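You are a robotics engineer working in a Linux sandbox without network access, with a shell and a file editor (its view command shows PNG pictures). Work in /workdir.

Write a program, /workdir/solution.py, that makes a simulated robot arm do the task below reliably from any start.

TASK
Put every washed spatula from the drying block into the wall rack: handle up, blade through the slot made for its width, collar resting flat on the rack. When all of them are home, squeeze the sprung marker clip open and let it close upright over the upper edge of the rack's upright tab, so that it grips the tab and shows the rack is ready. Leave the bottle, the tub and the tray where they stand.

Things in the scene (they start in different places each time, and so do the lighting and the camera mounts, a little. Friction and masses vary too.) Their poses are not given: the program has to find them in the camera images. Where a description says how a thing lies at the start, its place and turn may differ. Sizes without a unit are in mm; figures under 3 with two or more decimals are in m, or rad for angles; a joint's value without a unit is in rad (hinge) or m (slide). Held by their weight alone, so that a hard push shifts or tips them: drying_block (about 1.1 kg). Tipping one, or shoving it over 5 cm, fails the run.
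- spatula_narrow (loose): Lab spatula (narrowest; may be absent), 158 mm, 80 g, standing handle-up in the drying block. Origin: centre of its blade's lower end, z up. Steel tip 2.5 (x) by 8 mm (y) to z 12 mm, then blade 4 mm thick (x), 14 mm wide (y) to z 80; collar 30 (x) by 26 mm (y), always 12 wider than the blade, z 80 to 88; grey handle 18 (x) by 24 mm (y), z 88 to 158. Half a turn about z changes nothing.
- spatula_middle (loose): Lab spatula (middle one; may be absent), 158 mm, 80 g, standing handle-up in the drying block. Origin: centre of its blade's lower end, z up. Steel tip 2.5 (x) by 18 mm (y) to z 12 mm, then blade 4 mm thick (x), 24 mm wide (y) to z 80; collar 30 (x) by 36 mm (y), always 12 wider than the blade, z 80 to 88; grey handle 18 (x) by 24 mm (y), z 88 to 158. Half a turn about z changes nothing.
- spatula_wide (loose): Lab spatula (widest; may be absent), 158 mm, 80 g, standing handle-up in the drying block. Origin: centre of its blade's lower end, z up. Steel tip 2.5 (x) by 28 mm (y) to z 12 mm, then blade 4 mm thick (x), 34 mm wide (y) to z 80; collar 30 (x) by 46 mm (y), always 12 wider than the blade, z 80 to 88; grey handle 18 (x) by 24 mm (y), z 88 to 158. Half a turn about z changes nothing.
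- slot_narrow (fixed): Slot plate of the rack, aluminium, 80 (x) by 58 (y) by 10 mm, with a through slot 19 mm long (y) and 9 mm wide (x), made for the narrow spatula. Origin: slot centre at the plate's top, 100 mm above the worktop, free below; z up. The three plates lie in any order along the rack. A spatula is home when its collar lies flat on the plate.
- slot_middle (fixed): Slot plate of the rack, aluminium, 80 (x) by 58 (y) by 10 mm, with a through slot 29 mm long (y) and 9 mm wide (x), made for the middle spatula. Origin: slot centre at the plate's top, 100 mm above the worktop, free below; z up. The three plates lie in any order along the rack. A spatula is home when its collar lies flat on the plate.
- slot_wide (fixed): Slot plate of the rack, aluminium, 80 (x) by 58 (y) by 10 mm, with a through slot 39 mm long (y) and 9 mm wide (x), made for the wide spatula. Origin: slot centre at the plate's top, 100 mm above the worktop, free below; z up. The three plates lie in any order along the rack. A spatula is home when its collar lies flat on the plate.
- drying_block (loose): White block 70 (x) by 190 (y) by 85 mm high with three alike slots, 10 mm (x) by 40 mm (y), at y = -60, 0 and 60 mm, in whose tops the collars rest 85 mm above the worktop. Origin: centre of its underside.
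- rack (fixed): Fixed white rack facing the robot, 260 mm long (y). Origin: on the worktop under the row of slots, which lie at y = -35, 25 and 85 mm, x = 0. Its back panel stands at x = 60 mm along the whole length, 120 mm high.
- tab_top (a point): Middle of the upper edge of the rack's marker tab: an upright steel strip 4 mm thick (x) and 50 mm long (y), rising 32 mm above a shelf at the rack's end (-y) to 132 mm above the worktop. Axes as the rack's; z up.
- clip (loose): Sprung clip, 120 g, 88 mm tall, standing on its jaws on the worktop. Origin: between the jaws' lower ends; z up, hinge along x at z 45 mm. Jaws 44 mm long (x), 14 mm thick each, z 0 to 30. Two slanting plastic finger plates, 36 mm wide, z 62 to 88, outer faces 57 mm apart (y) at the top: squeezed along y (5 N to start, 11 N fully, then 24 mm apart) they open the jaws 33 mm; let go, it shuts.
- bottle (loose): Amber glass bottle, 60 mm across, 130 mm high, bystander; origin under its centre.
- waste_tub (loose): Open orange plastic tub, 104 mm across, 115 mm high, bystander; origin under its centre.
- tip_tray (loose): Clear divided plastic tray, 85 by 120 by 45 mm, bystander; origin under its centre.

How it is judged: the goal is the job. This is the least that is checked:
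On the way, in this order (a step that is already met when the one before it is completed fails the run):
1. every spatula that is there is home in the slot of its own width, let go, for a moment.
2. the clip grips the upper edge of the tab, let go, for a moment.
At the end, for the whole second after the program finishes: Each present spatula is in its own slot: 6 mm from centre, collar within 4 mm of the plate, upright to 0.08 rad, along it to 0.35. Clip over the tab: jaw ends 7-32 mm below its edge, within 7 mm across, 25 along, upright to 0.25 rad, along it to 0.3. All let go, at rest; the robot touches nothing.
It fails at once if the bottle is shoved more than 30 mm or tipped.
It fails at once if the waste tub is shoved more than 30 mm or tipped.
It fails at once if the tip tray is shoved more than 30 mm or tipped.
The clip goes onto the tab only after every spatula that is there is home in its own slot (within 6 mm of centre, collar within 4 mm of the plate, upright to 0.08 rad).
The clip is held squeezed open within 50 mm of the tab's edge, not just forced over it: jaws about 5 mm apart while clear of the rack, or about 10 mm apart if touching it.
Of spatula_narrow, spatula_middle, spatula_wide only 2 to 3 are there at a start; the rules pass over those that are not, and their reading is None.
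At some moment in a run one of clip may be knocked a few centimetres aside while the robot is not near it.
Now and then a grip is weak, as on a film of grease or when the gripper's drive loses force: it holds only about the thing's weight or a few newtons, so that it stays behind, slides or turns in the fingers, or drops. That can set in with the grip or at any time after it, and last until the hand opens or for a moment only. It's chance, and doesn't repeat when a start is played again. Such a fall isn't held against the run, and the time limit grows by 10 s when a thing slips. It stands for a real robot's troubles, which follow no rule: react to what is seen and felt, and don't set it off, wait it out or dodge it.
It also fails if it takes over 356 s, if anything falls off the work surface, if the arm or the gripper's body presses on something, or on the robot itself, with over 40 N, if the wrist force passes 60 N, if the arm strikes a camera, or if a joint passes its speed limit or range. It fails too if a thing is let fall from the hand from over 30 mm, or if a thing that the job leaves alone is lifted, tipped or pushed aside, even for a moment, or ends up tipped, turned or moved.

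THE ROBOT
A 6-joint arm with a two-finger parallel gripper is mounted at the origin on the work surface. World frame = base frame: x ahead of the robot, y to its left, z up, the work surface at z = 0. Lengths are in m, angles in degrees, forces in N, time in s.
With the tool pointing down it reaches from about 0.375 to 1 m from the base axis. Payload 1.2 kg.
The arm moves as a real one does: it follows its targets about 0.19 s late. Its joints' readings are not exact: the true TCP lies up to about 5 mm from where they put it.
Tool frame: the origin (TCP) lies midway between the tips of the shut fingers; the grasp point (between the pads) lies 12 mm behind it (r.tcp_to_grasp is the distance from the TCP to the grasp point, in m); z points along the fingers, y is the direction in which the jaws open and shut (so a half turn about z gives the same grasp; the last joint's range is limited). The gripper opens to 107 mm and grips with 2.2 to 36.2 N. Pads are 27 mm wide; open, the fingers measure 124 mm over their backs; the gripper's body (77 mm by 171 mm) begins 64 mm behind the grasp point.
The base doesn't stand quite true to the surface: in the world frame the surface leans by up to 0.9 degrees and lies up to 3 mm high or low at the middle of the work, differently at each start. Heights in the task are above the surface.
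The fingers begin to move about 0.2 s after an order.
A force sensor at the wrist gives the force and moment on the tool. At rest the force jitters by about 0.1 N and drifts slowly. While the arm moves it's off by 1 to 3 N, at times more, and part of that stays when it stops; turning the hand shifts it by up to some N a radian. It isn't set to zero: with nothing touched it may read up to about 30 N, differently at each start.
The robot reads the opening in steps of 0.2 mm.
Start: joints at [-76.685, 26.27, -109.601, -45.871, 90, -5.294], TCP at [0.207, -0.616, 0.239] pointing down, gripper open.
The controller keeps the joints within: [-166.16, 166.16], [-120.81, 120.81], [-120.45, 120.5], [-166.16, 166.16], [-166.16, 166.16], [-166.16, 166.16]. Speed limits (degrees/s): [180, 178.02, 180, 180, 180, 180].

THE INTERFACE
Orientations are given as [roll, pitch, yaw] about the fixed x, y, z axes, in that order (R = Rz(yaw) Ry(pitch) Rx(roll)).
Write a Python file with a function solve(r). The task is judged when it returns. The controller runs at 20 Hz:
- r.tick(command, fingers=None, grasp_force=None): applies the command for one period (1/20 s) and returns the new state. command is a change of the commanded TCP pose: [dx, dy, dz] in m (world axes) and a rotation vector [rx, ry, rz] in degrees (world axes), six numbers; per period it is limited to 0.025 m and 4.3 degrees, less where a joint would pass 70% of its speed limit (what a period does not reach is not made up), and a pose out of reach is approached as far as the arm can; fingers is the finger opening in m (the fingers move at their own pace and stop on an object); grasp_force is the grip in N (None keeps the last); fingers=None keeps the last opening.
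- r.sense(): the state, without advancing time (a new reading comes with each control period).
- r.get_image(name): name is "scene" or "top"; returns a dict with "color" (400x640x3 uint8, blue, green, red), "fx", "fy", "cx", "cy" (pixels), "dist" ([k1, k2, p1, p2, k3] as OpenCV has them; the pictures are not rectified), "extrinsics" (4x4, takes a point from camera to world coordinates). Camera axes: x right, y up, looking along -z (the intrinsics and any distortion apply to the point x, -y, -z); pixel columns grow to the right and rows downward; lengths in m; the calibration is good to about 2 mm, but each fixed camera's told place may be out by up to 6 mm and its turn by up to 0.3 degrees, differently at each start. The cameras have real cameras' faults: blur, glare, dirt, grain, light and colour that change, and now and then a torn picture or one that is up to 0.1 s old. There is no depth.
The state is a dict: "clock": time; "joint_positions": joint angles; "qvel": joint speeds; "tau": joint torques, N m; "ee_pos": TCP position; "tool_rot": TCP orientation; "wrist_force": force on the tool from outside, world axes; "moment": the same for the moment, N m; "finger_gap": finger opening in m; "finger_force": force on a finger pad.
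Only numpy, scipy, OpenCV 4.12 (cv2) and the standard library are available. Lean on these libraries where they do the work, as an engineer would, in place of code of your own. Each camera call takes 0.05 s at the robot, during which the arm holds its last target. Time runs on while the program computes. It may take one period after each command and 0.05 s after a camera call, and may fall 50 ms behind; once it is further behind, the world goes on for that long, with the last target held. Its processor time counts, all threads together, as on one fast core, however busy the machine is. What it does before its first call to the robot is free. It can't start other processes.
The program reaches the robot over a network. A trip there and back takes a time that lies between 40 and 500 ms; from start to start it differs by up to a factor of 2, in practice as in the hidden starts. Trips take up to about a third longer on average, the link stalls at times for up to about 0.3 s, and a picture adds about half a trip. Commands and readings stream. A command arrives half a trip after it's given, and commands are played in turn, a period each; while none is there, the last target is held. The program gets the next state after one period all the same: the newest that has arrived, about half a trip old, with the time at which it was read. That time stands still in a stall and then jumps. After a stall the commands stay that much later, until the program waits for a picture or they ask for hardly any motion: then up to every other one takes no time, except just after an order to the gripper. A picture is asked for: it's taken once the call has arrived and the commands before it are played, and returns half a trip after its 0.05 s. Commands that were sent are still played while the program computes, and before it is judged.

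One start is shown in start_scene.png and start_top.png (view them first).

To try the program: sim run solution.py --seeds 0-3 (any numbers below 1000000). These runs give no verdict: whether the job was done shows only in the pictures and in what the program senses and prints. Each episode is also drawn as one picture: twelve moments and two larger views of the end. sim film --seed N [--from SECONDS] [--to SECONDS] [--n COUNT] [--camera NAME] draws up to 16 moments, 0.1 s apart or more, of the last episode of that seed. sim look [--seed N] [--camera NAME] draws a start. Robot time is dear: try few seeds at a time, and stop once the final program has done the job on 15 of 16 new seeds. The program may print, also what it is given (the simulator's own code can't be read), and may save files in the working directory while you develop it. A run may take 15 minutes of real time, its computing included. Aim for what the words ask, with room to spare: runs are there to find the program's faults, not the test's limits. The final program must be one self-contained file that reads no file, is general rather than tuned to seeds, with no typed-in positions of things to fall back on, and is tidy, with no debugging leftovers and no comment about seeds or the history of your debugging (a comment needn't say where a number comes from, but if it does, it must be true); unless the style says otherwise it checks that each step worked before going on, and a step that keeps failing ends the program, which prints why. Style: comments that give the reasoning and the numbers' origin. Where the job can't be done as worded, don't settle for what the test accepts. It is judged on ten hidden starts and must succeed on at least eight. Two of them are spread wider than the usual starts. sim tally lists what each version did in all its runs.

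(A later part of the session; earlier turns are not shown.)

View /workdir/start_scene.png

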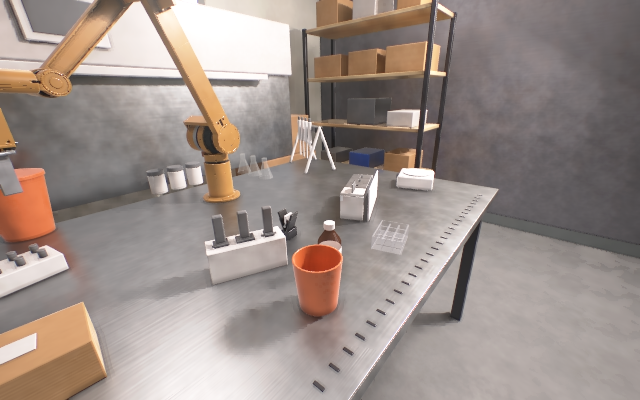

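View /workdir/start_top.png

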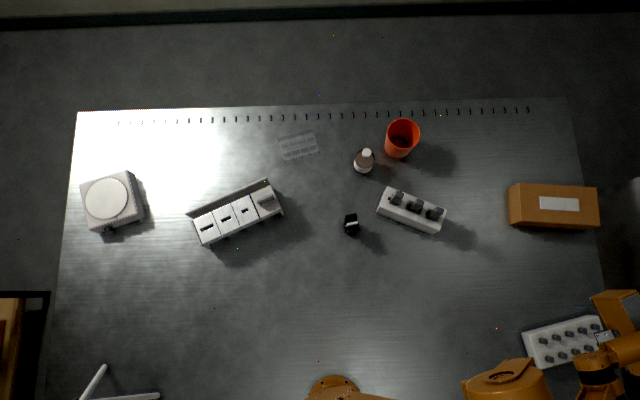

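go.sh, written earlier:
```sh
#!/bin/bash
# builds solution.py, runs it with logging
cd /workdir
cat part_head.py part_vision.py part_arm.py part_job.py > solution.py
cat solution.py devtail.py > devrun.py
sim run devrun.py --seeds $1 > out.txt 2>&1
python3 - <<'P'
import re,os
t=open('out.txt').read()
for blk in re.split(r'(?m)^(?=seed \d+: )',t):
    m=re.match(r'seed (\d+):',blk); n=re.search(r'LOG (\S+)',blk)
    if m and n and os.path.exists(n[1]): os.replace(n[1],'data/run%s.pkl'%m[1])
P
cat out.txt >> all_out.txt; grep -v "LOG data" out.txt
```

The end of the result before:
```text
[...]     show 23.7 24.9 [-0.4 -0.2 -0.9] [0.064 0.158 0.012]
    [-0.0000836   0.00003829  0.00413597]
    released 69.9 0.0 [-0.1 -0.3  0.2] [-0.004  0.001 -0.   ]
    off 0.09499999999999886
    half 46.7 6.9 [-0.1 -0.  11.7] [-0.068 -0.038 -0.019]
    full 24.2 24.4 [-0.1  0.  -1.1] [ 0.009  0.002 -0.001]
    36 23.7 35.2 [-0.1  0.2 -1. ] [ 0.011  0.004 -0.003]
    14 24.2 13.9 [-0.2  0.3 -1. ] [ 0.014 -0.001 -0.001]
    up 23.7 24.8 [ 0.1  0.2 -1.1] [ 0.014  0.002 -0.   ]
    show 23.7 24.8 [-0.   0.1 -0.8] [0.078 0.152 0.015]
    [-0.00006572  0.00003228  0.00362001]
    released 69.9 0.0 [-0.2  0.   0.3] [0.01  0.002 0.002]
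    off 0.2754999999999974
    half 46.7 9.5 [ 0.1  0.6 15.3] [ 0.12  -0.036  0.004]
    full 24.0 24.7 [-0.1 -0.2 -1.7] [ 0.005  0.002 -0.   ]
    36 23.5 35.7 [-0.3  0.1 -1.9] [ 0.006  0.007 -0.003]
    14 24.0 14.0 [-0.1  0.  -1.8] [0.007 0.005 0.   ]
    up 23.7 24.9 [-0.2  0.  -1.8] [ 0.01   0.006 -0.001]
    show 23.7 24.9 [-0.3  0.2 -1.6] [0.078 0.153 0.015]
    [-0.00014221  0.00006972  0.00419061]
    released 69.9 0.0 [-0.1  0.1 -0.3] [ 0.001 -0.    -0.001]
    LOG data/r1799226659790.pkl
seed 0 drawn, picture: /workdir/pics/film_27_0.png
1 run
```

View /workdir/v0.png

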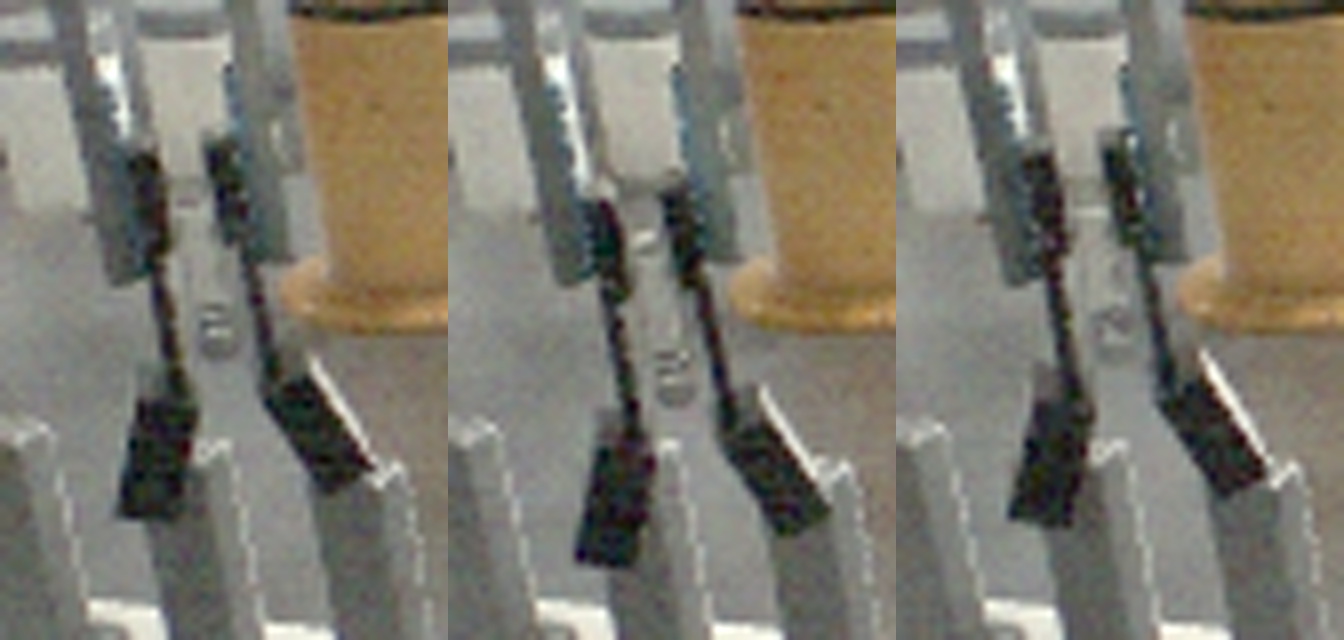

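```bash
cd /workdir; python3 - <<'E'
import re
h=open('part_head.py').read().replace("TAB_Y = -100 ","TAB_Y = -105 ");open('part_head.py','w').write(h)
v=open('part_vision.py').read().replace('for y in (TAB_Y, *RACK_SLOTS)]','for y in (-95, *RACK_SLOTS)]');open('part_vision.py','w').write(v)
s=open('part_arm.py').read()
a=s.index("def ease("); b=s.index("class Slipped")
s=s[:a]+'''def ease(cruise):
    """A run from 0 to 1, one value a period, for a move that would take cruise seconds at
    its top speed; that speed is built up and taken away smoothly."""
    ramp = np.hanning(int(np.clip(cruise * 1.5, 0.25, 0.7) / PERIOD) + 2)[1:-1]
    run = np.cumsum(np.convolve(np.ones(int(cruise / PERIOD) + 1), ramp))
    return run / run[-1]


'''+s[b:]
s=s.replace("/ 0.35, (b[1] * a[1].inv()).magnitude() / 1.3)","/ 0.4, (b[1] * a[1].inv()).magnitude() / 1.3)").replace("ease(1.5 * max(","ease(max(")
a=s.index("    def pinch(")
s=s[:a]+'''    def pinch(self, thickness):
        """Closes slowly and as softly as the gripper can on a thing of this thickness.

        The gap at the first touch on a pad tells how far off centre the thing stood, and
        the wrist's moment, which is far less noisy than its force, tells to which side.
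        Returns the way from the commanded TCP to the thing's mid-plane.
        """
        self.settle()
        zero = self.reading("moment", 3)
        jaws = self.rot.apply([0, 1, 0])
        gap, touches = self.reading("finger_gap"), []
        end = self.clock + 4.0
        while len(touches) < 3:
            gap = max(gap - 1.2 * MM, thickness - 6 * MM, 0.0)
            self.step(fingers=gap, grasp_force=SOFT_GRIP)
            if touches or self.reading("finger_force") > 0.02:
                touches.append(self.states[-1])
            elif self.reading("finger_gap") < max(thickness - 4 * MM, 1 * MM) or self.clock > end:
                raise Trouble("there is nothing between the fingers")
        push = np.cross(np.mean([s["moment"] for s in touches], axis=0) - zero, self.rot.apply(UP)) @ jaws
        off_centre = np.sign(push) * max(touches[0]["finger_gap"] - thickness, 0) / 2
        return jaws * (off_centre + (touches[0]["ee_pos"] - self.pos) @ jaws)


'''
open('part_arm.py','w').write(s)
s=open('part_job.py').read()
s=s.replace('''            centre, push = arm.pinch(thickness)
            side = np.sign(push @ rack.axis(index))
''','''            error = arm.pinch(thickness)
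            centre, side = arm.pos + error, np.sign(error @ rack.axis(index))
''').replace("arm.fingers(thickness + 0.024)\n","arm.fingers(thickness + 0.016 + 2 * np.linalg.norm(error), wait=False)\n").replace("(found[-1] + side * 0.004))","(found[-1] + side * 0.003))\n            arm.fingers(thickness + 0.014)").replace("        arm.move(arm.pos + UP * (depth + 0.014))","        arm.fingers(opening)\n        arm.move(arm.pos + UP * (depth + 0.014))")
a=s.index("        centre, push = arm.pinch(0.018)"); b=s.index("        arm.fingers(0.0, 10.0)\n")
s=s[:a]+'''        error = arm.pinch(0.018)
        print('x pinch', round(error @ station.axis(0) * 1e3, 1))
        station.shift(0, error)
        arm.move(station.at(0, y, top - 0.03))
'''+s[b:]
a=s.index("        centre, push = arm.pinch(0.024)"); b=s.index("        gap = arm.fingers(0.0, FIRM_GRIP)")
s=s[:a]+'''        error = arm.pinch(0.024)
        print('y pinch', round(error @ station.axis(1) * 1e3, 1))
        station.shift(1, error)
        arm.move(station.at(0.004, y, foot + GRIP_HEIGHT))
'''+s[b:]
a=s.index("        self.lower(clip.at(0, 0, 0.072)"); b=s.index("        gap = arm.fingers(0.0, FIRM_GRIP)\n        print('clip sq")
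s=s[:a]+'''        self.lower(clip.at(0, 0, 0.055), "the clip")
        for _ in range(3):
            error = arm.pinch(0.056)
            print('clip pinch', round(error @ clip.axis(1) * 1e3, 1))
            arm.fingers(0.066 + 2 * np.linalg.norm(error))
            arm.move(arm.pos + error)
            if np.linalg.norm(error) < 1.5 * MM:
                break
        zero = arm.tare()
        for gap in np.arange(0.064, 0.047, -0.0015):
            arm.fingers(gap, FIRM_GRIP, wait=False)
        arm.fingers(0.047)
        arm.move(arm.pos + UP * 0.008)
'''+s[b:]
s=s.replace("TAB_Z + 0.072 + 0.012","TAB_Z + 0.059 + 0.012").replace("arm.rot.apply(UP) * 0.03,","arm.rot.apply(UP) * 0.045,")
open('part_job.py','w').write(s)
E
time ./go.sh 1-4
```

```text
seed 1: ran (278.93 s, 1.37 s of it while the program computed)
  peaks (forces smoothed over 0.04 s; joint_speed as a share of its limit): {'wrist_N': 28.45, 'joint_speed': 0.41}
  printed:
     14.9 s  block holds ('narrow', 'wide', 'middle'), plates are ('middle', 'wide', 'narrow'); trip 0.28
    [0.5425 0.3511 0.4334] [ 0.5729 -0.2656 -0.5197] [ 0.4 -1.7  0.5] 49.309563 48.01876
    tab 0 [-2.25 -2.07]
    tab 1 [-9.1  -8.99]
     50.0 s  rack felt [ 1.8 -9.1] mm from where it was seen, -0.4 mm high
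    x pinch -0.8
    y pinch -0.2
    proof 0.023958999999999998 24.98809576034546 [-1.   1.   6.3]
    weight [-0.1 -0.4 -3.3]
     83.3 s  took the middle spatula, 0.0005129368190107675
    seated -1.1588162781346056
    walls 0 y [np.float64(2.61), np.float64(-2.57)]
    walls 0 x [np.float64(2.01), np.float64(-3.3)]
    112.9 s  the middle spatula is home
    x pinch 1.0
    y pinch 1.5
    proof 0.023958999999999998 24.995812475681305 [-0.9  0.5  7. ]
    weight [ 0.6  0.1 -2.2]
    141.0 s  took the wide spatula, 0.0005129368190107675
    seated -0.9530122124605661
    walls 1 y [np.float64(2.07), np.float64(-3.13)]
    walls 1 x [np.float64(1.92), np.float64(-3.37)]
    171.4 s  the wide spatula is home
    x pinch -0.2
    y pinch -0.3
    proof 0.023958999999999998 24.997396767139435 [-1.1  1.   8.2]
    weight [ 0.2  0.2 -1.2]
    199.6 s  took the narrow spatula, 0.0005129368190107675
    seated -0.6872009067027673
    walls 2 y [np.float64(1.75), np.float64(-3.38)]
    walls 2 x [np.float64(2.68), np.float64(-2.59)]
    230.1 s  the narrow spatula is home
    clip [ 0.4347 -0.0726  0.8224] 0.8921280049262884 32.298317
    clip pinch -1.0
    clip squeezed 0.023958999999999998 24.869616413543554 [-0.2 -0.1 -1.4]
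    clip met None 0.0
    [ 0.  -0.1  1.1] 0.065949
    277.4 s  done
seed 2: ran (259.7 s, 1.4 s of it while the program computed)
  peaks (forces smoothed over 0.04 s; joint_speed as a share of its limit): {'wrist_N': 38.86, 'joint_speed': 0.42}
  printed:
     13.0 s  block holds ('wide', 'narrow', 'middle'), plates are ('middle', 'wide', 'narrow'); trip 0.20
    [0.4518 0.2659 0.4522] [ 0.4058 -0.3451 -0.7276] [-0.1 -0.3 -0.7] 54.989113 42.647263
    tab 0 [-10.33 -10.3 ]
    tab 1 [2.41 2.43]
     45.5 s  rack felt [-10.3  -2.3] mm from where it was seen, 1.4 mm high
    x pinch -1.7
    y pinch 4.8
    proof 0.023958999999999998 24.881411013448087 [-1.4  0.2  9.7]
    weight [ 0.9  0.6 -4.8]
     77.0 s  took the middle spatula, -0.003301635351182136
    seated -0.9577874098844197
    walls 0 y [np.float64(2.05), np.float64(-3.11)]
    walls 0 x [np.float64(2.08), np.float64(-3.18)]
    105.4 s  the middle spatula is home
    x pinch -0.1
    y pinch 0.7
    proof 0.023958999999999998 24.84062605071813 [-1.1  0.6  2.9]
    weight [ 1.6  1.6 -7.4]
    131.8 s  took the wide spatula, -0.003301635351182136
    seated -2.4009842098561274
    walls 1 y [np.float64(1.51), np.float64(-3.6)]
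    walls 1 x [np.float64(2.18), np.float64(-2.85)]
    160.6 s  the wide spatula is home
    x pinch -0.6
    y pinch 0.1
    proof 0.023958999999999998 3.961756154894829 [ 0.1 -0.   0.2]
    weight [ 0.3  0.4 -1.4]
    187.2 s  took the narrow spatula, -0.003301635351182136
    seated -45.200984321778826
    walls 2 y [np.float64(1.54), np.float64(-4.22)]
    walls 2 x [np.float64(3.11), np.float64(-3.38)]
    212.7 s  the narrow spatula is home
    clip [ 0.4111 -0.1578  0.3708] 0.8531503521269963 33.00965
    clip pinch 1.8
    clip pinch -1.4
    clip squeezed 0.023958999999999998 24.794385251007043 [ 0.1 -0.1 -1.3]
    clip met None 0.0
    [0.  0.3 1.2] 0.065949
    258.2 s  done
seed 3: ran (201.72 s, 1.33 s of it while the program computed)
  peaks (forces smoothed over 0.04 s; joint_speed as a share of its limit): {'wrist_N': 30.04, 'joint_speed': 0.45}
  printed:
     12.2 s  block holds ('wide', 'middle', None), plates are ('wide', 'middle', 'narrow'); trip 0.17
    [0.4678 0.3734 0.3487] [ 0.5256 -0.2609 -0.0085] [-3.7 -1.5  4.7] 51.700775 51.14646
    tab 0 [-3.65 -3.57]
    tab 1 [3.12 3.1 ]
     45.0 s  rack felt [-4.5  1.7] mm from where it was seen, -2.8 mm high
    x pinch -0.4
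    y pinch 8.0
    proof 0.023958999999999998 24.87511381685181 [-1.8 -0.3  6.3]
    weight [ 0.1  0.4 -0.9]
     76.7 s  took the wide spatula, -0.0037405861992023948
    seated -0.7793083850813204
    walls 0 y [np.float64(2.07), np.float64(-3.17)]
    walls 0 x [np.float64(1.95), np.float64(-3.21)]
    105.6 s  the wide spatula is home
    x pinch 0.1
    y pinch -4.3
    proof 0.023958999999999998 6.955611482262611 [ 0.  -0.2 -0.9]
    weight [ 0.4 -0.7 -2.3]
    131.5 s  took the middle spatula, -0.0037405861992023948
    seated -39.83179946648484
    walls 1 y [np.float64(1.9), np.float64(-3.59)]
    walls 1 x [np.float64(4.76), np.float64(-0.68)]
    157.1 s  the middle spatula is home
    clip [ 0.5694  0.0025 -0.5554] 0.9068329045319702 31.293854
    clip pinch 1.4
    clip squeezed 0.023711999999999997 24.957147538661957 [-0.1  0.1 -1.3]
    clip met None 0.0
    [0.  0.1 1.3] 0.065702
    200.2 s  done
seed 4: ran (201.82 s, 1.21 s of it while the program computed)
  peaks (forces smoothed over 0.04 s; joint_speed as a share of its limit): {'wrist_N': 27.41, 'joint_speed': 0.41}
  printed:
     12.2 s  block holds (None, 'wide', 'middle'), plates are ('middle', 'wide', 'narrow'); trip 0.16
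    [0.5082 0.3377 0.5528] [ 0.4961 -0.1641 -0.151 ] [ 3.9 -0.1  0.7] 53.310577 51.449867
    tab 0 [1.51 1.34]
    tab 1 [1.12 1.05]
     44.7 s  rack felt [0.6 1.7] mm from where it was seen, 2.5 mm high
    x pinch 2.4
    y pinch -0.0
    proof 0.023958999999999998 24.99634712934494 [-1.5  0.1 10.6]
    weight [-0.1  0.  -1.2]
     74.7 s  took the middle spatula, 0.0047854405831555535
    seated -0.9175478359017553
    walls 0 y [np.float64(2.42), np.float64(-2.74)]
    walls 0 x [np.float64(1.12), np.float64(-4.19)]
    102.7 s  the middle spatula is home
    x pinch 1.3
    y pinch 0.5
    proof 0.023958999999999998 24.991782903671265 [-1.5 -0.6  8. ]
    weight [ 0.   1.7 -4.7]
    128.4 s  took the wide spatula, 0.0047854405831555535
    seated -0.7562496018191089
    walls 1 y [np.float64(1.94), np.float64(-3.18)]
    walls 1 x [np.float64(0.57), np.float64(-4.62)]
    156.7 s  the wide spatula is home
    clip [ 0.4178  0.0128 -1.3509] 0.8850742807512237 34.85753
    clip pinch -0.1
    clip squeezed 0.023958999999999998 24.839182652067393 [-0.1 -0.1 -1.2]
    clip met None 0.0
    [0.  0.  1.1] 0.065949
    200.3 s  done
seed 1 drawn, picture: /workdir/pics/film_31_1.png
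seed 2 drawn, picture: /workdir/pics/film_31_2.png
seed 3 drawn, picture: /workdir/pics/film_31_3.png
seed 4 drawn, picture: /workdir/pics/film_31_4.png
4 run

real	2m16.518s
user	0m0.055s
sys	0m0.006s
```

```bash
cd /workdir; python3 pl.py 2 178 212; cp v0.png v1.png; python3 pl.py 3 122 157; python3 - <<'E'
import pickle,numpy as np
np.set_printoptions(suppress=True,linewidth=200,precision=2)
L,I=pickle.load(open('data/run2.pkl','rb'))
for s in L:
    if 181.5<s['clock']<186: print(round(s['clock'],2),round(s['ee_pos'][2]*1e3,1),s['wrist_force'],s['moment'],round(s['finger_gap']*1e3,1),round(s['finger_force'],2),s['grip'])
E
sim tally
```

View /workdir/v1.png

View /workdir/v0.png

View /workdir/pics/film_31_2.png

```text
181.53 105.7 [-0.28 -1.86 -7.73] [ 0.09  0.25 -0.01] 24.9 0.0 {'fingers': 0.018000000000000002, 'grasp_force': 2.2}
181.56 105.7 [-0.54 -1.71 -6.93] [ 0.07  0.17 -0.  ] 24.2 2.39 {'fingers': 0.018000000000000002, 'grasp_force': 2.2}
181.61 105.7 [-0.32 -1.89 -7.08] [ 0.06  0.21 -0.01] 24.2 2.19 {'fingers': 0.018000000000000002, 'grasp_force': 2.2}
181.69 105.7 [-0.61 -2.09 -7.34] [ 0.06  0.21 -0.  ] 24.2 2.19 {'fingers': 0.018000000000000002, 'grasp_force': 2.2}
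181.74 105.7 [-0.71 -1.82 -6.97] [ 0.06  0.2  -0.02] 24.2 2.19 {}
181.78 105.7 [-0.31 -1.21 -7.88] [0.15 0.19 0.02] 24.0 2.2 {}
181.83 105.7 [-0.4  -1.73 -7.72] [0.1  0.22 0.01] 24.0 2.2 {}
181.9 105.7 [-0.29 -1.91 -7.63] [ 0.11  0.22 -0.  ] 24.0 2.2 {}
181.93 105.7 [-0.48 -1.82 -7.7 ] [0.11 0.23 0.  ] 24.0 2.2 {}
181.98 105.7 [-0.5  -1.64 -7.91] [0.12 0.23 0.01] 24.0 2.2 {'fingers': 0.0, 'grasp_force': 25.0}
182.04 105.7 [-0.13 -1.73 -7.52] [ 0.11  0.22 -0.  ] 24.0 2.2 {}
182.09 105.7 [-0.34 -1.83 -7.71] [0.11 0.22 0.  ] 24.0 2.2 {}
182.14 105.7 [-0.23 -1.8  -7.71] [ 0.11  0.23 -0.  ] 24.0 2.2 {}
182.19 105.7 [-0.52 -1.74 -7.83] [0.12 0.22 0.01] 24.0 3.96 {}
182.21 105.7 [-0.42 -1.47 -8.12] [0.11 0.23 0.  ] 24.0 3.96 {}
182.21 105.7 [-0.42 -1.47 -8.12] [0.11 0.23 0.  ] 24.0 3.96 {}
182.35 105.7 [-0.46 -1.71 -7.65] [0.11 0.23 0.  ] 24.0 3.96 {}
182.39 105.7 [-0.36 -1.63 -7.8 ] [ 0.11  0.23 -0.  ] 24.0 3.96 {}
182.41 105.7 [-0.52 -1.77 -7.74] [ 0.11  0.23 -0.01] 24.0 3.96 {}
182.46 105.7 [-0.54 -1.64 -7.97] [ 0.1   0.24 -0.  ] 24.0 3.96 {}
182.52 105.7 [-0.48 -2.14 -8.  ] [ 0.06  0.26 -0.01] 24.0 3.96 {}
182.59 105.7 [-0.71 -2.27 -7.83] [ 0.06  0.26 -0.03] 24.0 3.96 {}
182.64 105.7 [-0.57 -2.26 -7.76] [ 0.05  0.27 -0.02] 24.0 3.96 {}
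182.69 105.7 [-1.04 -2.26 -7.56] [ 0.04  0.27 -0.03] 24.0 3.96 {}
182.72 105.7 [-0.56 -2.09 -7.8 ] [ 0.03  0.27 -0.03] 24.0 3.96 {}
182.78 105.7 [-0.59 -2.14 -7.75] [ 0.04  0.28 -0.03] 24.0 3.96 {}
182.84 105.7 [-0.61 -2.1  -7.81] [ 0.04  0.27 -0.04] 24.0 3.96 {}
182.89 105.7 [-0.68 -2.04 -7.83] [ 0.03  0.28 -0.04] 24.0 3.96 {}
182.93 105.7 [-0.81 -2.11 -7.87] [ 0.03  0.28 -0.03] 24.0 3.96 {}
182.98 105.7 [-0.76 -2.02 -7.85] [ 0.03  0.28 -0.04] 24.0 3.96 {}
182.98 105.7 [-0.76 -2.02 -7.85] [ 0.03  0.28 -0.04] 24.0 3.96 {}
183.08 105.7 [-0.85 -1.99 -7.88] [ 0.03  0.28 -0.03] 24.0 3.96 {}
183.11 105.7 [-0.89 -1.96 -7.63] [ 0.03  0.28 -0.04] 24.0 3.96 {}
183.16 105.7 [-0.78 -2.24 -7.51] [ 0.03  0.27 -0.03] 24.0 3.96 {}
183.21 105.7 [-0.93 -2.05 -7.72] [ 0.03  0.28 -0.04] 24.0 3.96 {}
183.28 105.7 [-0.84 -2.31 -7.72] [ 0.03  0.27 -0.03] 24.0 3.96 {}
183.34 105.7 [-0.65 -2.12 -7.68] [ 0.03  0.29 -0.03] 24.0 3.96 {}
183.4 105.7 [-0.96 -2.19 -7.82] [ 0.03  0.28 -0.03] 24.0 3.96 {}
183.45 105.7 [-0.64 -2.17 -7.73] [ 0.03  0.27 -0.03] 24.0 3.96 {}
183.49 105.7 [-0.92 -1.98 -7.68] [ 0.04  0.29 -0.03] 24.0 3.96 {}
183.54 105.6 [-0.84 -1.94 -7.35] [ 0.04  0.28 -0.04] 24.0 3.96 {}
183.6 105.5 [-0.62 -2.04 -7.79] [ 0.04  0.27 -0.03] 24.0 3.96 {}
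183.62 105.3 [-0.9  -1.71 -7.51] [ 0.03  0.27 -0.03] 24.0 3.96 {}
183.67 105.0 [-0.42 -1.79 -7.79] [ 0.03  0.28 -0.03] 24.0 3.96 {}
183.74 104.6 [-1.07 -2.27 -7.68] [ 0.02  0.28 -0.03] 24.0 3.96 {}
183.8 104.4 [-0.71 -2.02 -7.88] [ 0.02  0.27 -0.03] 24.0 3.96 {}
183.85 104.3 [-0.89 -2.41 -7.5 ] [ 0.02  0.28 -0.04] 24.0 3.96 {}
183.88 104.3 [-0.85 -1.98 -7.39] [ 0.02  0.28 -0.04] 24.0 3.96 {}
183.93 104.2 [-0.97 -1.87 -7.57] [ 0.02  0.28 -0.03] 24.0 3.96 {}
183.97 104.2 [-0.73 -2.02 -7.51] [ 0.02  0.29 -0.03] 24.0 3.96 {}
184.02 104.2 [-0.78 -1.89 -7.33] [ 0.03  0.28 -0.03] 24.0 3.96 {}
184.07 104.2 [-0.76 -2.18 -7.7 ] [ 0.03  0.28 -0.03] 24.0 3.96 {}
184.12 104.2 [-0.8  -2.23 -7.56] [ 0.03  0.28 -0.04] 24.0 3.96 {}
184.19 104.2 [-0.95 -2.09 -7.51] [ 0.04  0.28 -0.04] 24.0 3.96 {}
184.25 104.2 [-0.83 -1.98 -7.64] [ 0.04  0.29 -0.03] 24.0 3.96 {}
184.3 104.2 [-0.94 -2.27 -7.64] [ 0.03  0.29 -0.03] 24.0 3.96 {}
184.32 104.2 [-0.71 -2.09 -7.49] [ 0.03  0.28 -0.03] 24.0 3.96 {}
184.38 104.2 [-0.81 -2.06 -7.5 ] [ 0.03  0.29 -0.03] 24.0 3.96 {}
184.42 104.2 [-0.84 -2.15 -7.46] [ 0.03  0.28 -0.03] 24.0 3.96 {}
184.47 104.2 [-0.79 -2.03 -7.36] [ 0.03  0.29 -0.04] 24.0 3.96 {}
184.55 104.2 [-0.84 -2.05 -7.53] [ 0.03  0.29 -0.03] 24.0 3.96 {}
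184.59 104.2 [-0.7  -2.05 -7.48] [ 0.03  0.29 -0.03] 24.0 3.96 {}
184.65 104.2 [-0.86 -2.22 -7.51] [ 0.03  0.29 -0.03] 24.0 3.96 {}
184.7 104.3 [-0.28 -2.07 -8.2 ] [ 0.07  0.25 -0.02] 24.0 3.96 {}
184.75 104.6 [-0.64 -2.23 -8.2 ] [ 0.08  0.26 -0.02] 24.0 3.96 {}
184.78 105.1 [-0.6  -2.07 -8.27] [ 0.08  0.28 -0.02] 24.0 3.96 {}
184.82 106.0 [-1.1  -2.16 -8.93] [ 0.08  0.28 -0.03] 24.0 3.96 {}
184.89 108.3 [-0.47 -2.28 -9.32] [ 0.09  0.27 -0.02] 24.0 3.96 {}
184.94 110.5 [-0.26 -2.03 -8.6 ] [ 0.11  0.26 -0.01] 24.0 3.96 {}
184.99 112.9 [-0.24 -1.44 -8.23] [0.13 0.24 0.  ] 24.0 3.96 {}
185.03 114.7 [-0.57 -1.48 -8.39] [ 0.13  0.23 -0.  ] 24.0 3.96 {}
185.07 117.4 [-0.96 -1.77 -9.89] [0.14 0.23 0.  ] 24.0 3.96 {}
185.14 121.1 [ 0.2  -2.36 -9.04] [0.13 0.23 0.01] 24.0 3.96 {}
185.2 124.5 [ 0.23 -1.71 -8.77] [0.13 0.22 0.  ] 24.0 3.96 {}
185.24 126.9 [ 0.32 -1.65 -9.24] [0.14 0.23 0.  ] 24.0 3.96 {}
185.28 128.8 [-0.28 -1.81 -8.77] [ 0.13  0.23 -0.  ] 24.0 3.96 {}
185.33 132.2 [-0.57 -1.85 -8.83] [ 0.13  0.23 -0.  ] 24.0 3.96 {}
185.38 135.1 [-1.73 -1.17 -8.29] [0.12 0.23 0.01] 24.0 3.96 {}
185.43 138.0 [-0.98 -1.36 -8.58] [0.13 0.23 0.  ] 24.0 3.96 {}
185.49 141.3 [-0.79 -1.45 -8.6 ] [ 0.13  0.23 -0.  ] 24.0 3.96 {}
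185.54 144.2 [-0.97 -1.18 -7.99] [ 0.12  0.24 -0.01] 24.0 3.96 {}
185.6 147.6 [-0.76 -1.97 -7.98] [ 0.11  0.26 -0.  ] 24.0 3.96 {}
185.64 150.0 [-1.04 -1.53 -9.59] [ 0.13  0.3  -0.01] 23.7 25.0 {}
185.69 152.9 [-1.12 -2.21 -9.59] [ 0.12  0.3  -0.01] 23.7 25.0 {}
185.75 156.3 [ 0.02 -2.65 -8.46] [ 0.14  0.3  -0.02] 23.7 25.0 {}
185.8 159.2 [ 0.71 -2.03 -8.58] [ 0.13  0.3  -0.01] 23.7 25.0 {}
185.85 162.1 [-0.7  -1.39 -8.59] [ 0.13  0.3  -0.01] 23.7 25.0 {}
185.89 164.6 [-1.15 -2.38 -8.95] [ 0.14  0.3  -0.01] 23.7 25.0 {}
185.94 167.5 [-1.31 -2.25 -8.86] [ 0.13  0.3  -0.01] 23.7 25.0 {}
185.99 170.5 [-0.67 -1.63 -9.22] [ 0.13  0.3  -0.01] 23.7 25.0 {}
version 1, probe.py: 2 runs, on seeds 0-1; peak wrist force 0 N, highest fall 0 mm, largest shift of a thing to be left alone 0 mm
version 2, probe.py: 20 runs, on seeds 2-21; peak wrist force 0 N, highest fall 0 mm, largest shift of a thing to be left alone 0 mm
version 3, e1.py: 1 runs, on seeds 0; peak wrist force 1 N, highest fall 0 mm, largest shift of a thing to be left alone 0 mm
version 4, e2.py: 1 runs, on seeds 0; peak wrist force 11 N, highest fall 0 mm, largest shift of a thing to be left alone 1 mm
version 5, devrun.py: 1 runs, on seeds 0; peak wrist force 25 N, highest fall 76 mm, largest shift of a thing to be left alone 3 mm
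version 6, exprun.py: 1 runs, on seeds 0; peak wrist force 21 N, highest fall 1 mm, largest shift of a thing to be left alone 0 mm
version 7, exprun.py: 1 runs, on seeds 0; peak wrist force 16 N, highest fall 2 mm, largest shift of a thing to be left alone 0 mm
version 8, devrun.py: 4 runs, on seeds 1-4; peak wrist force 39 N, highest fall 0 mm, largest shift of a thing to be left alone 1 mm
The program as it stands hasn't run.
```

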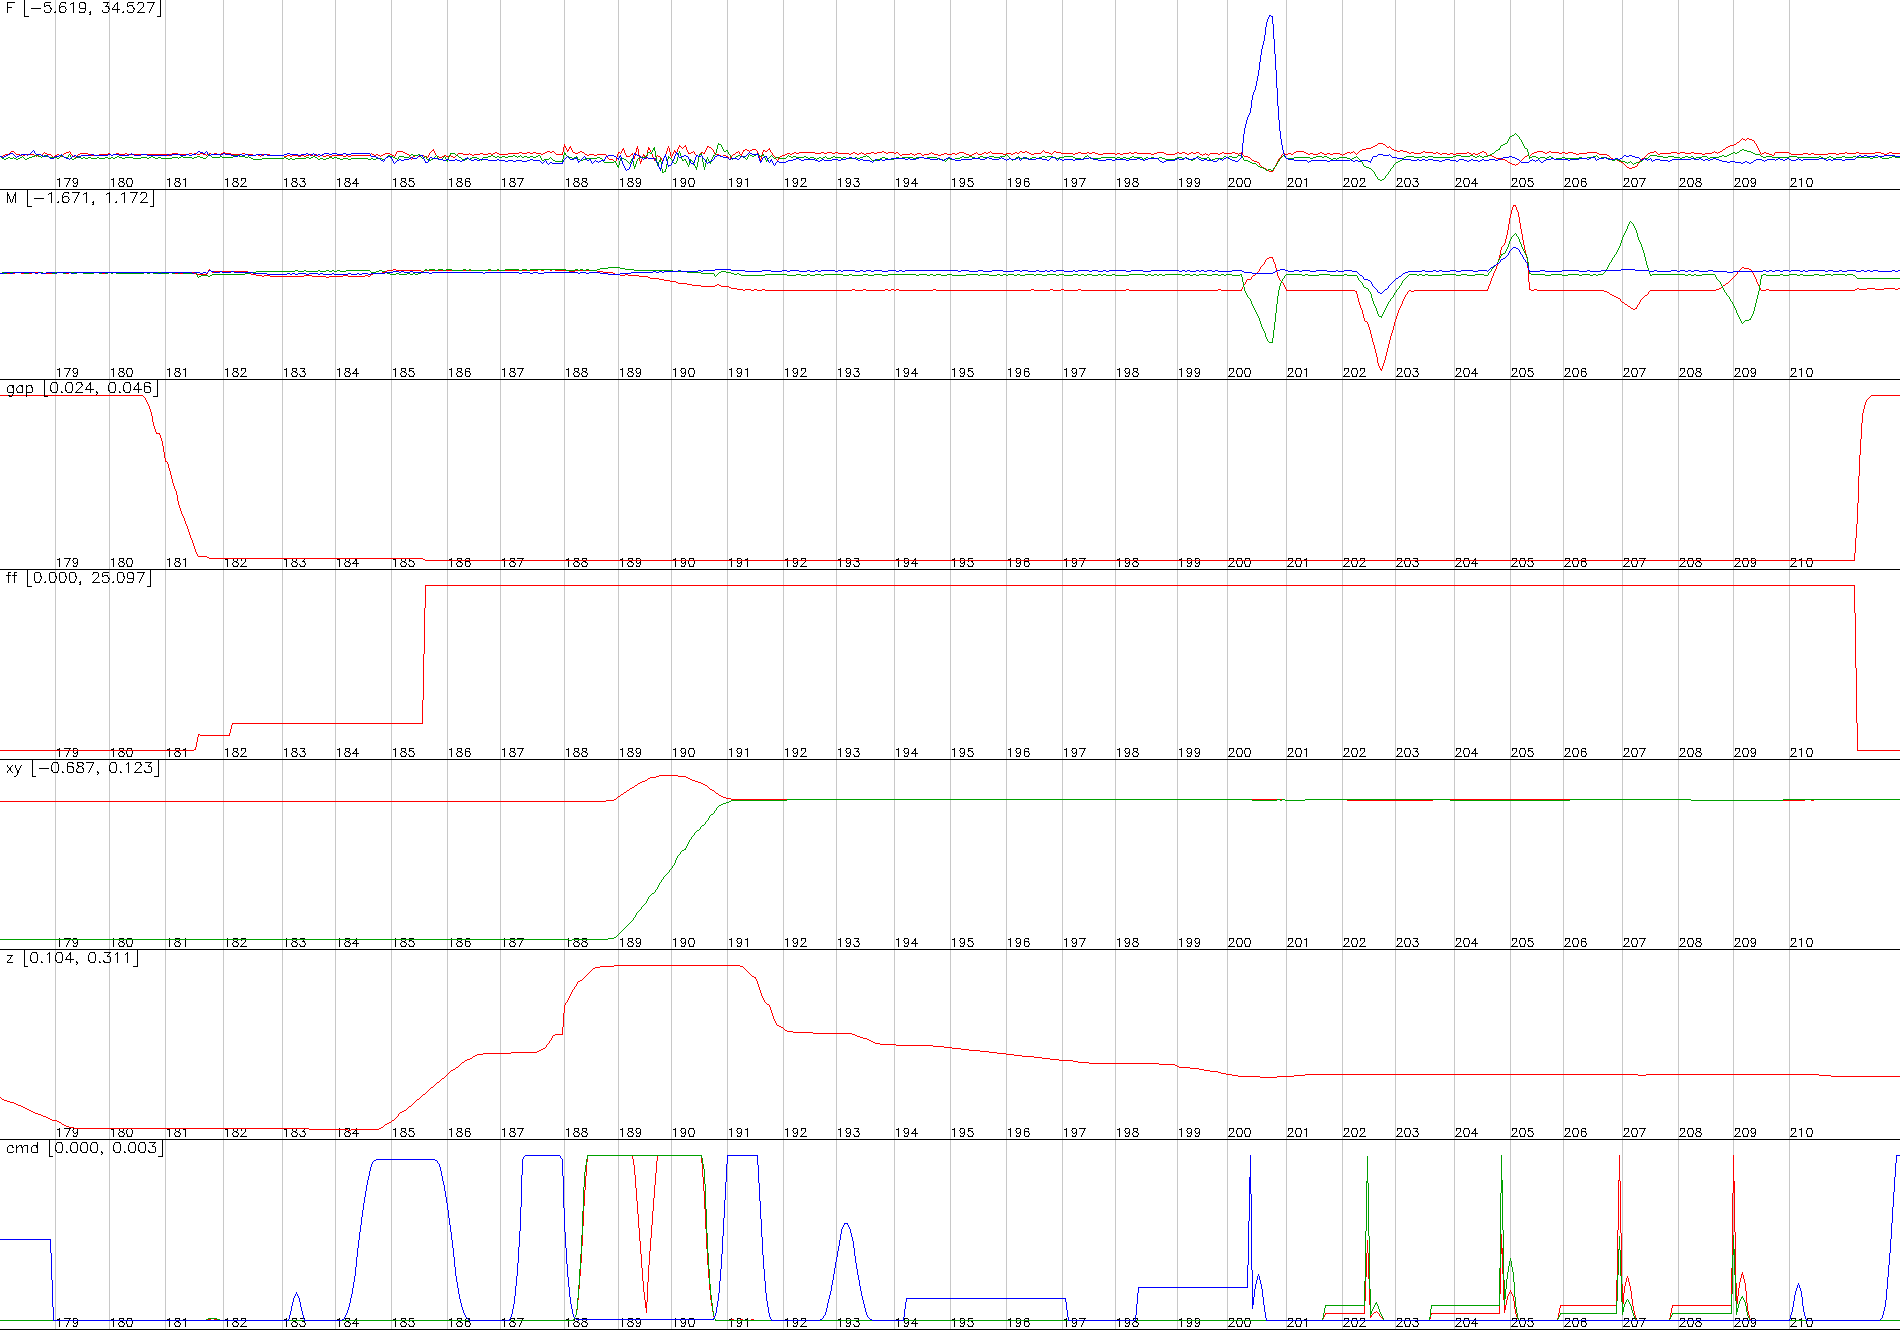

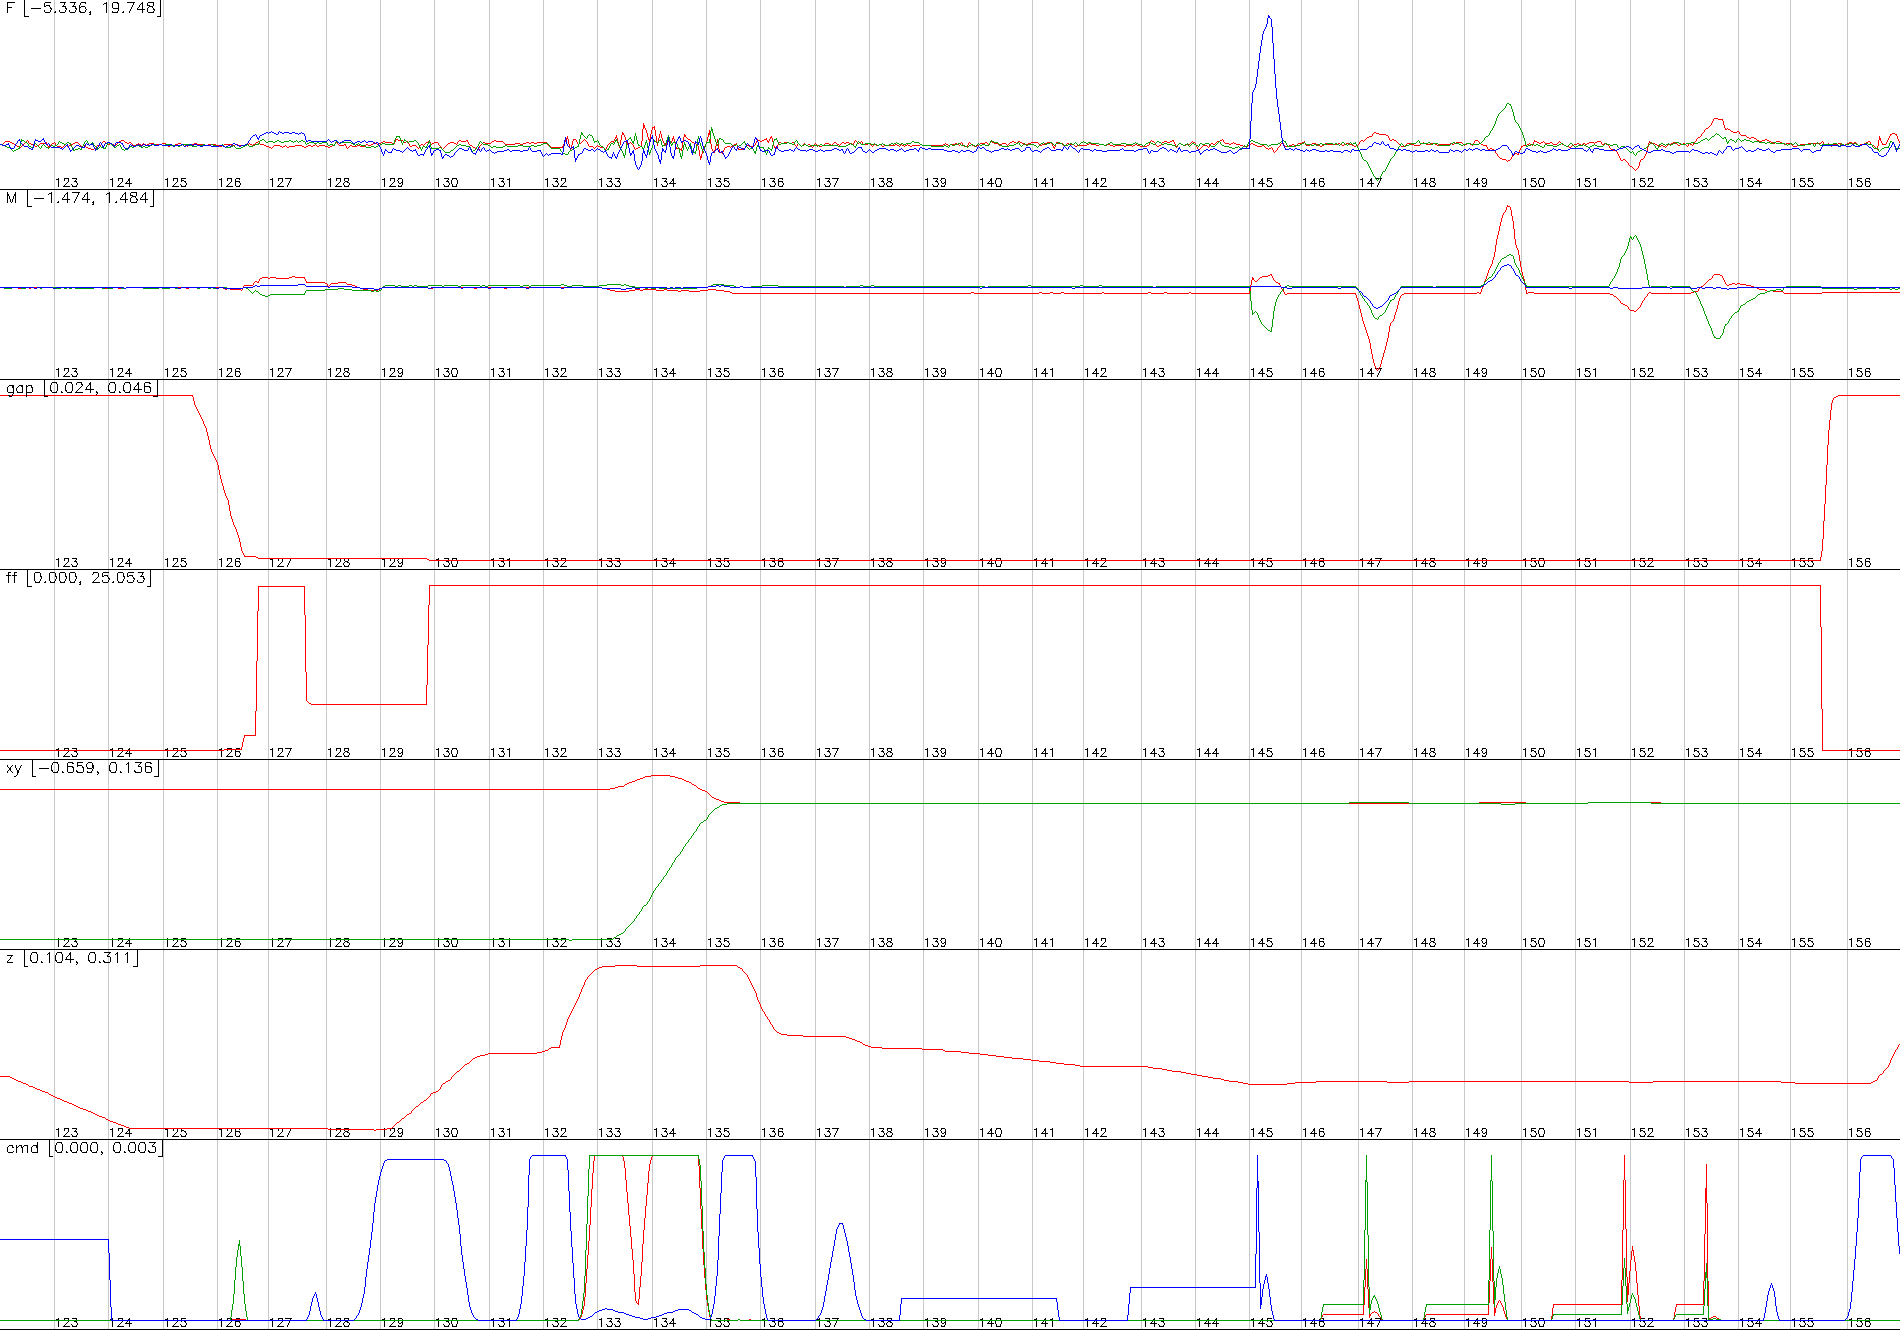

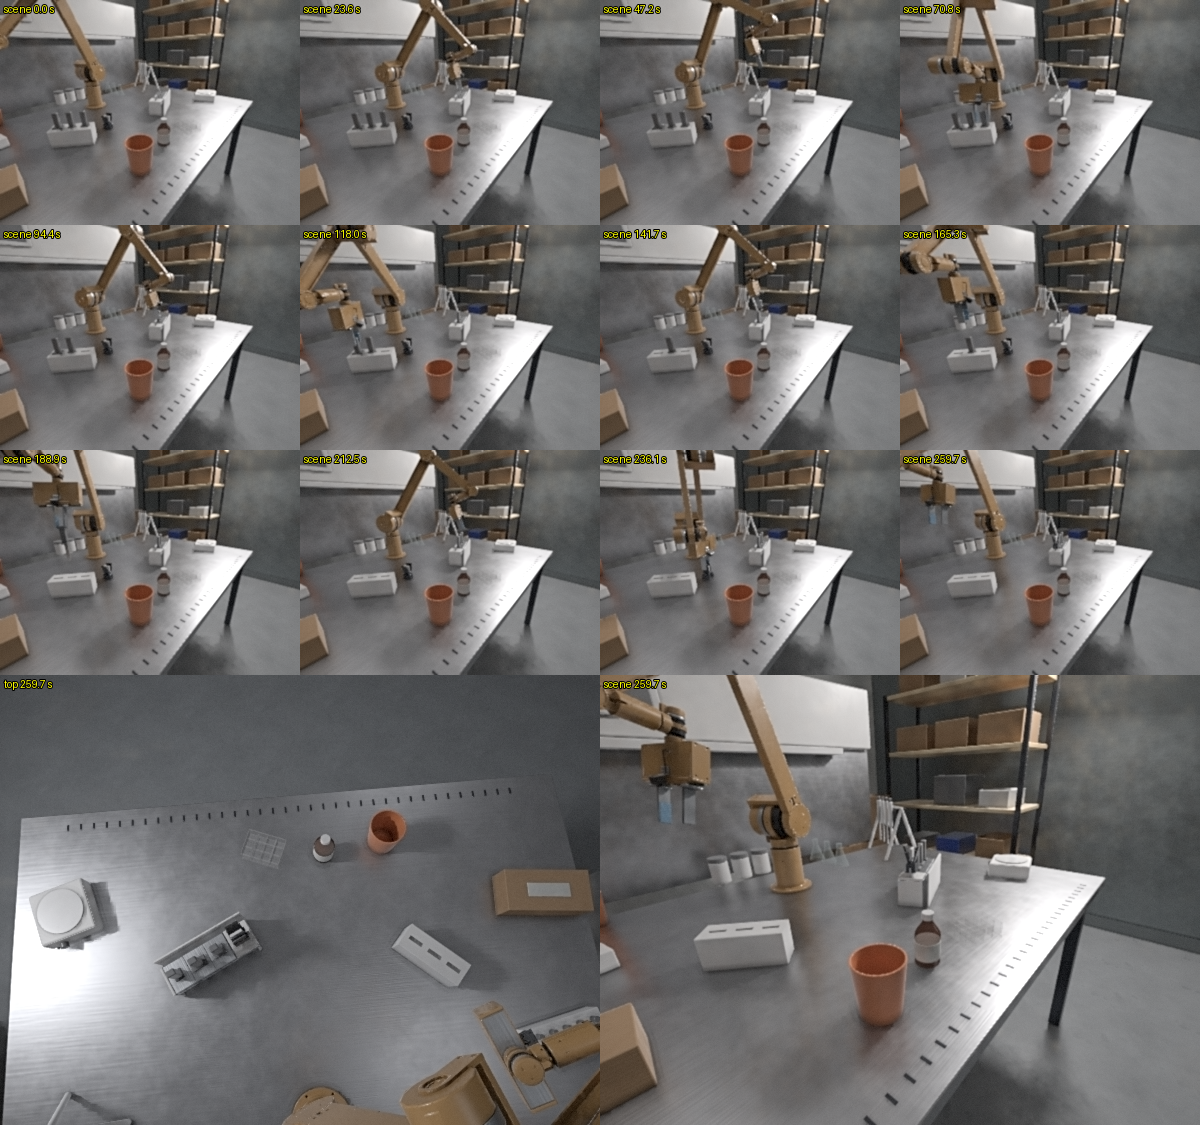

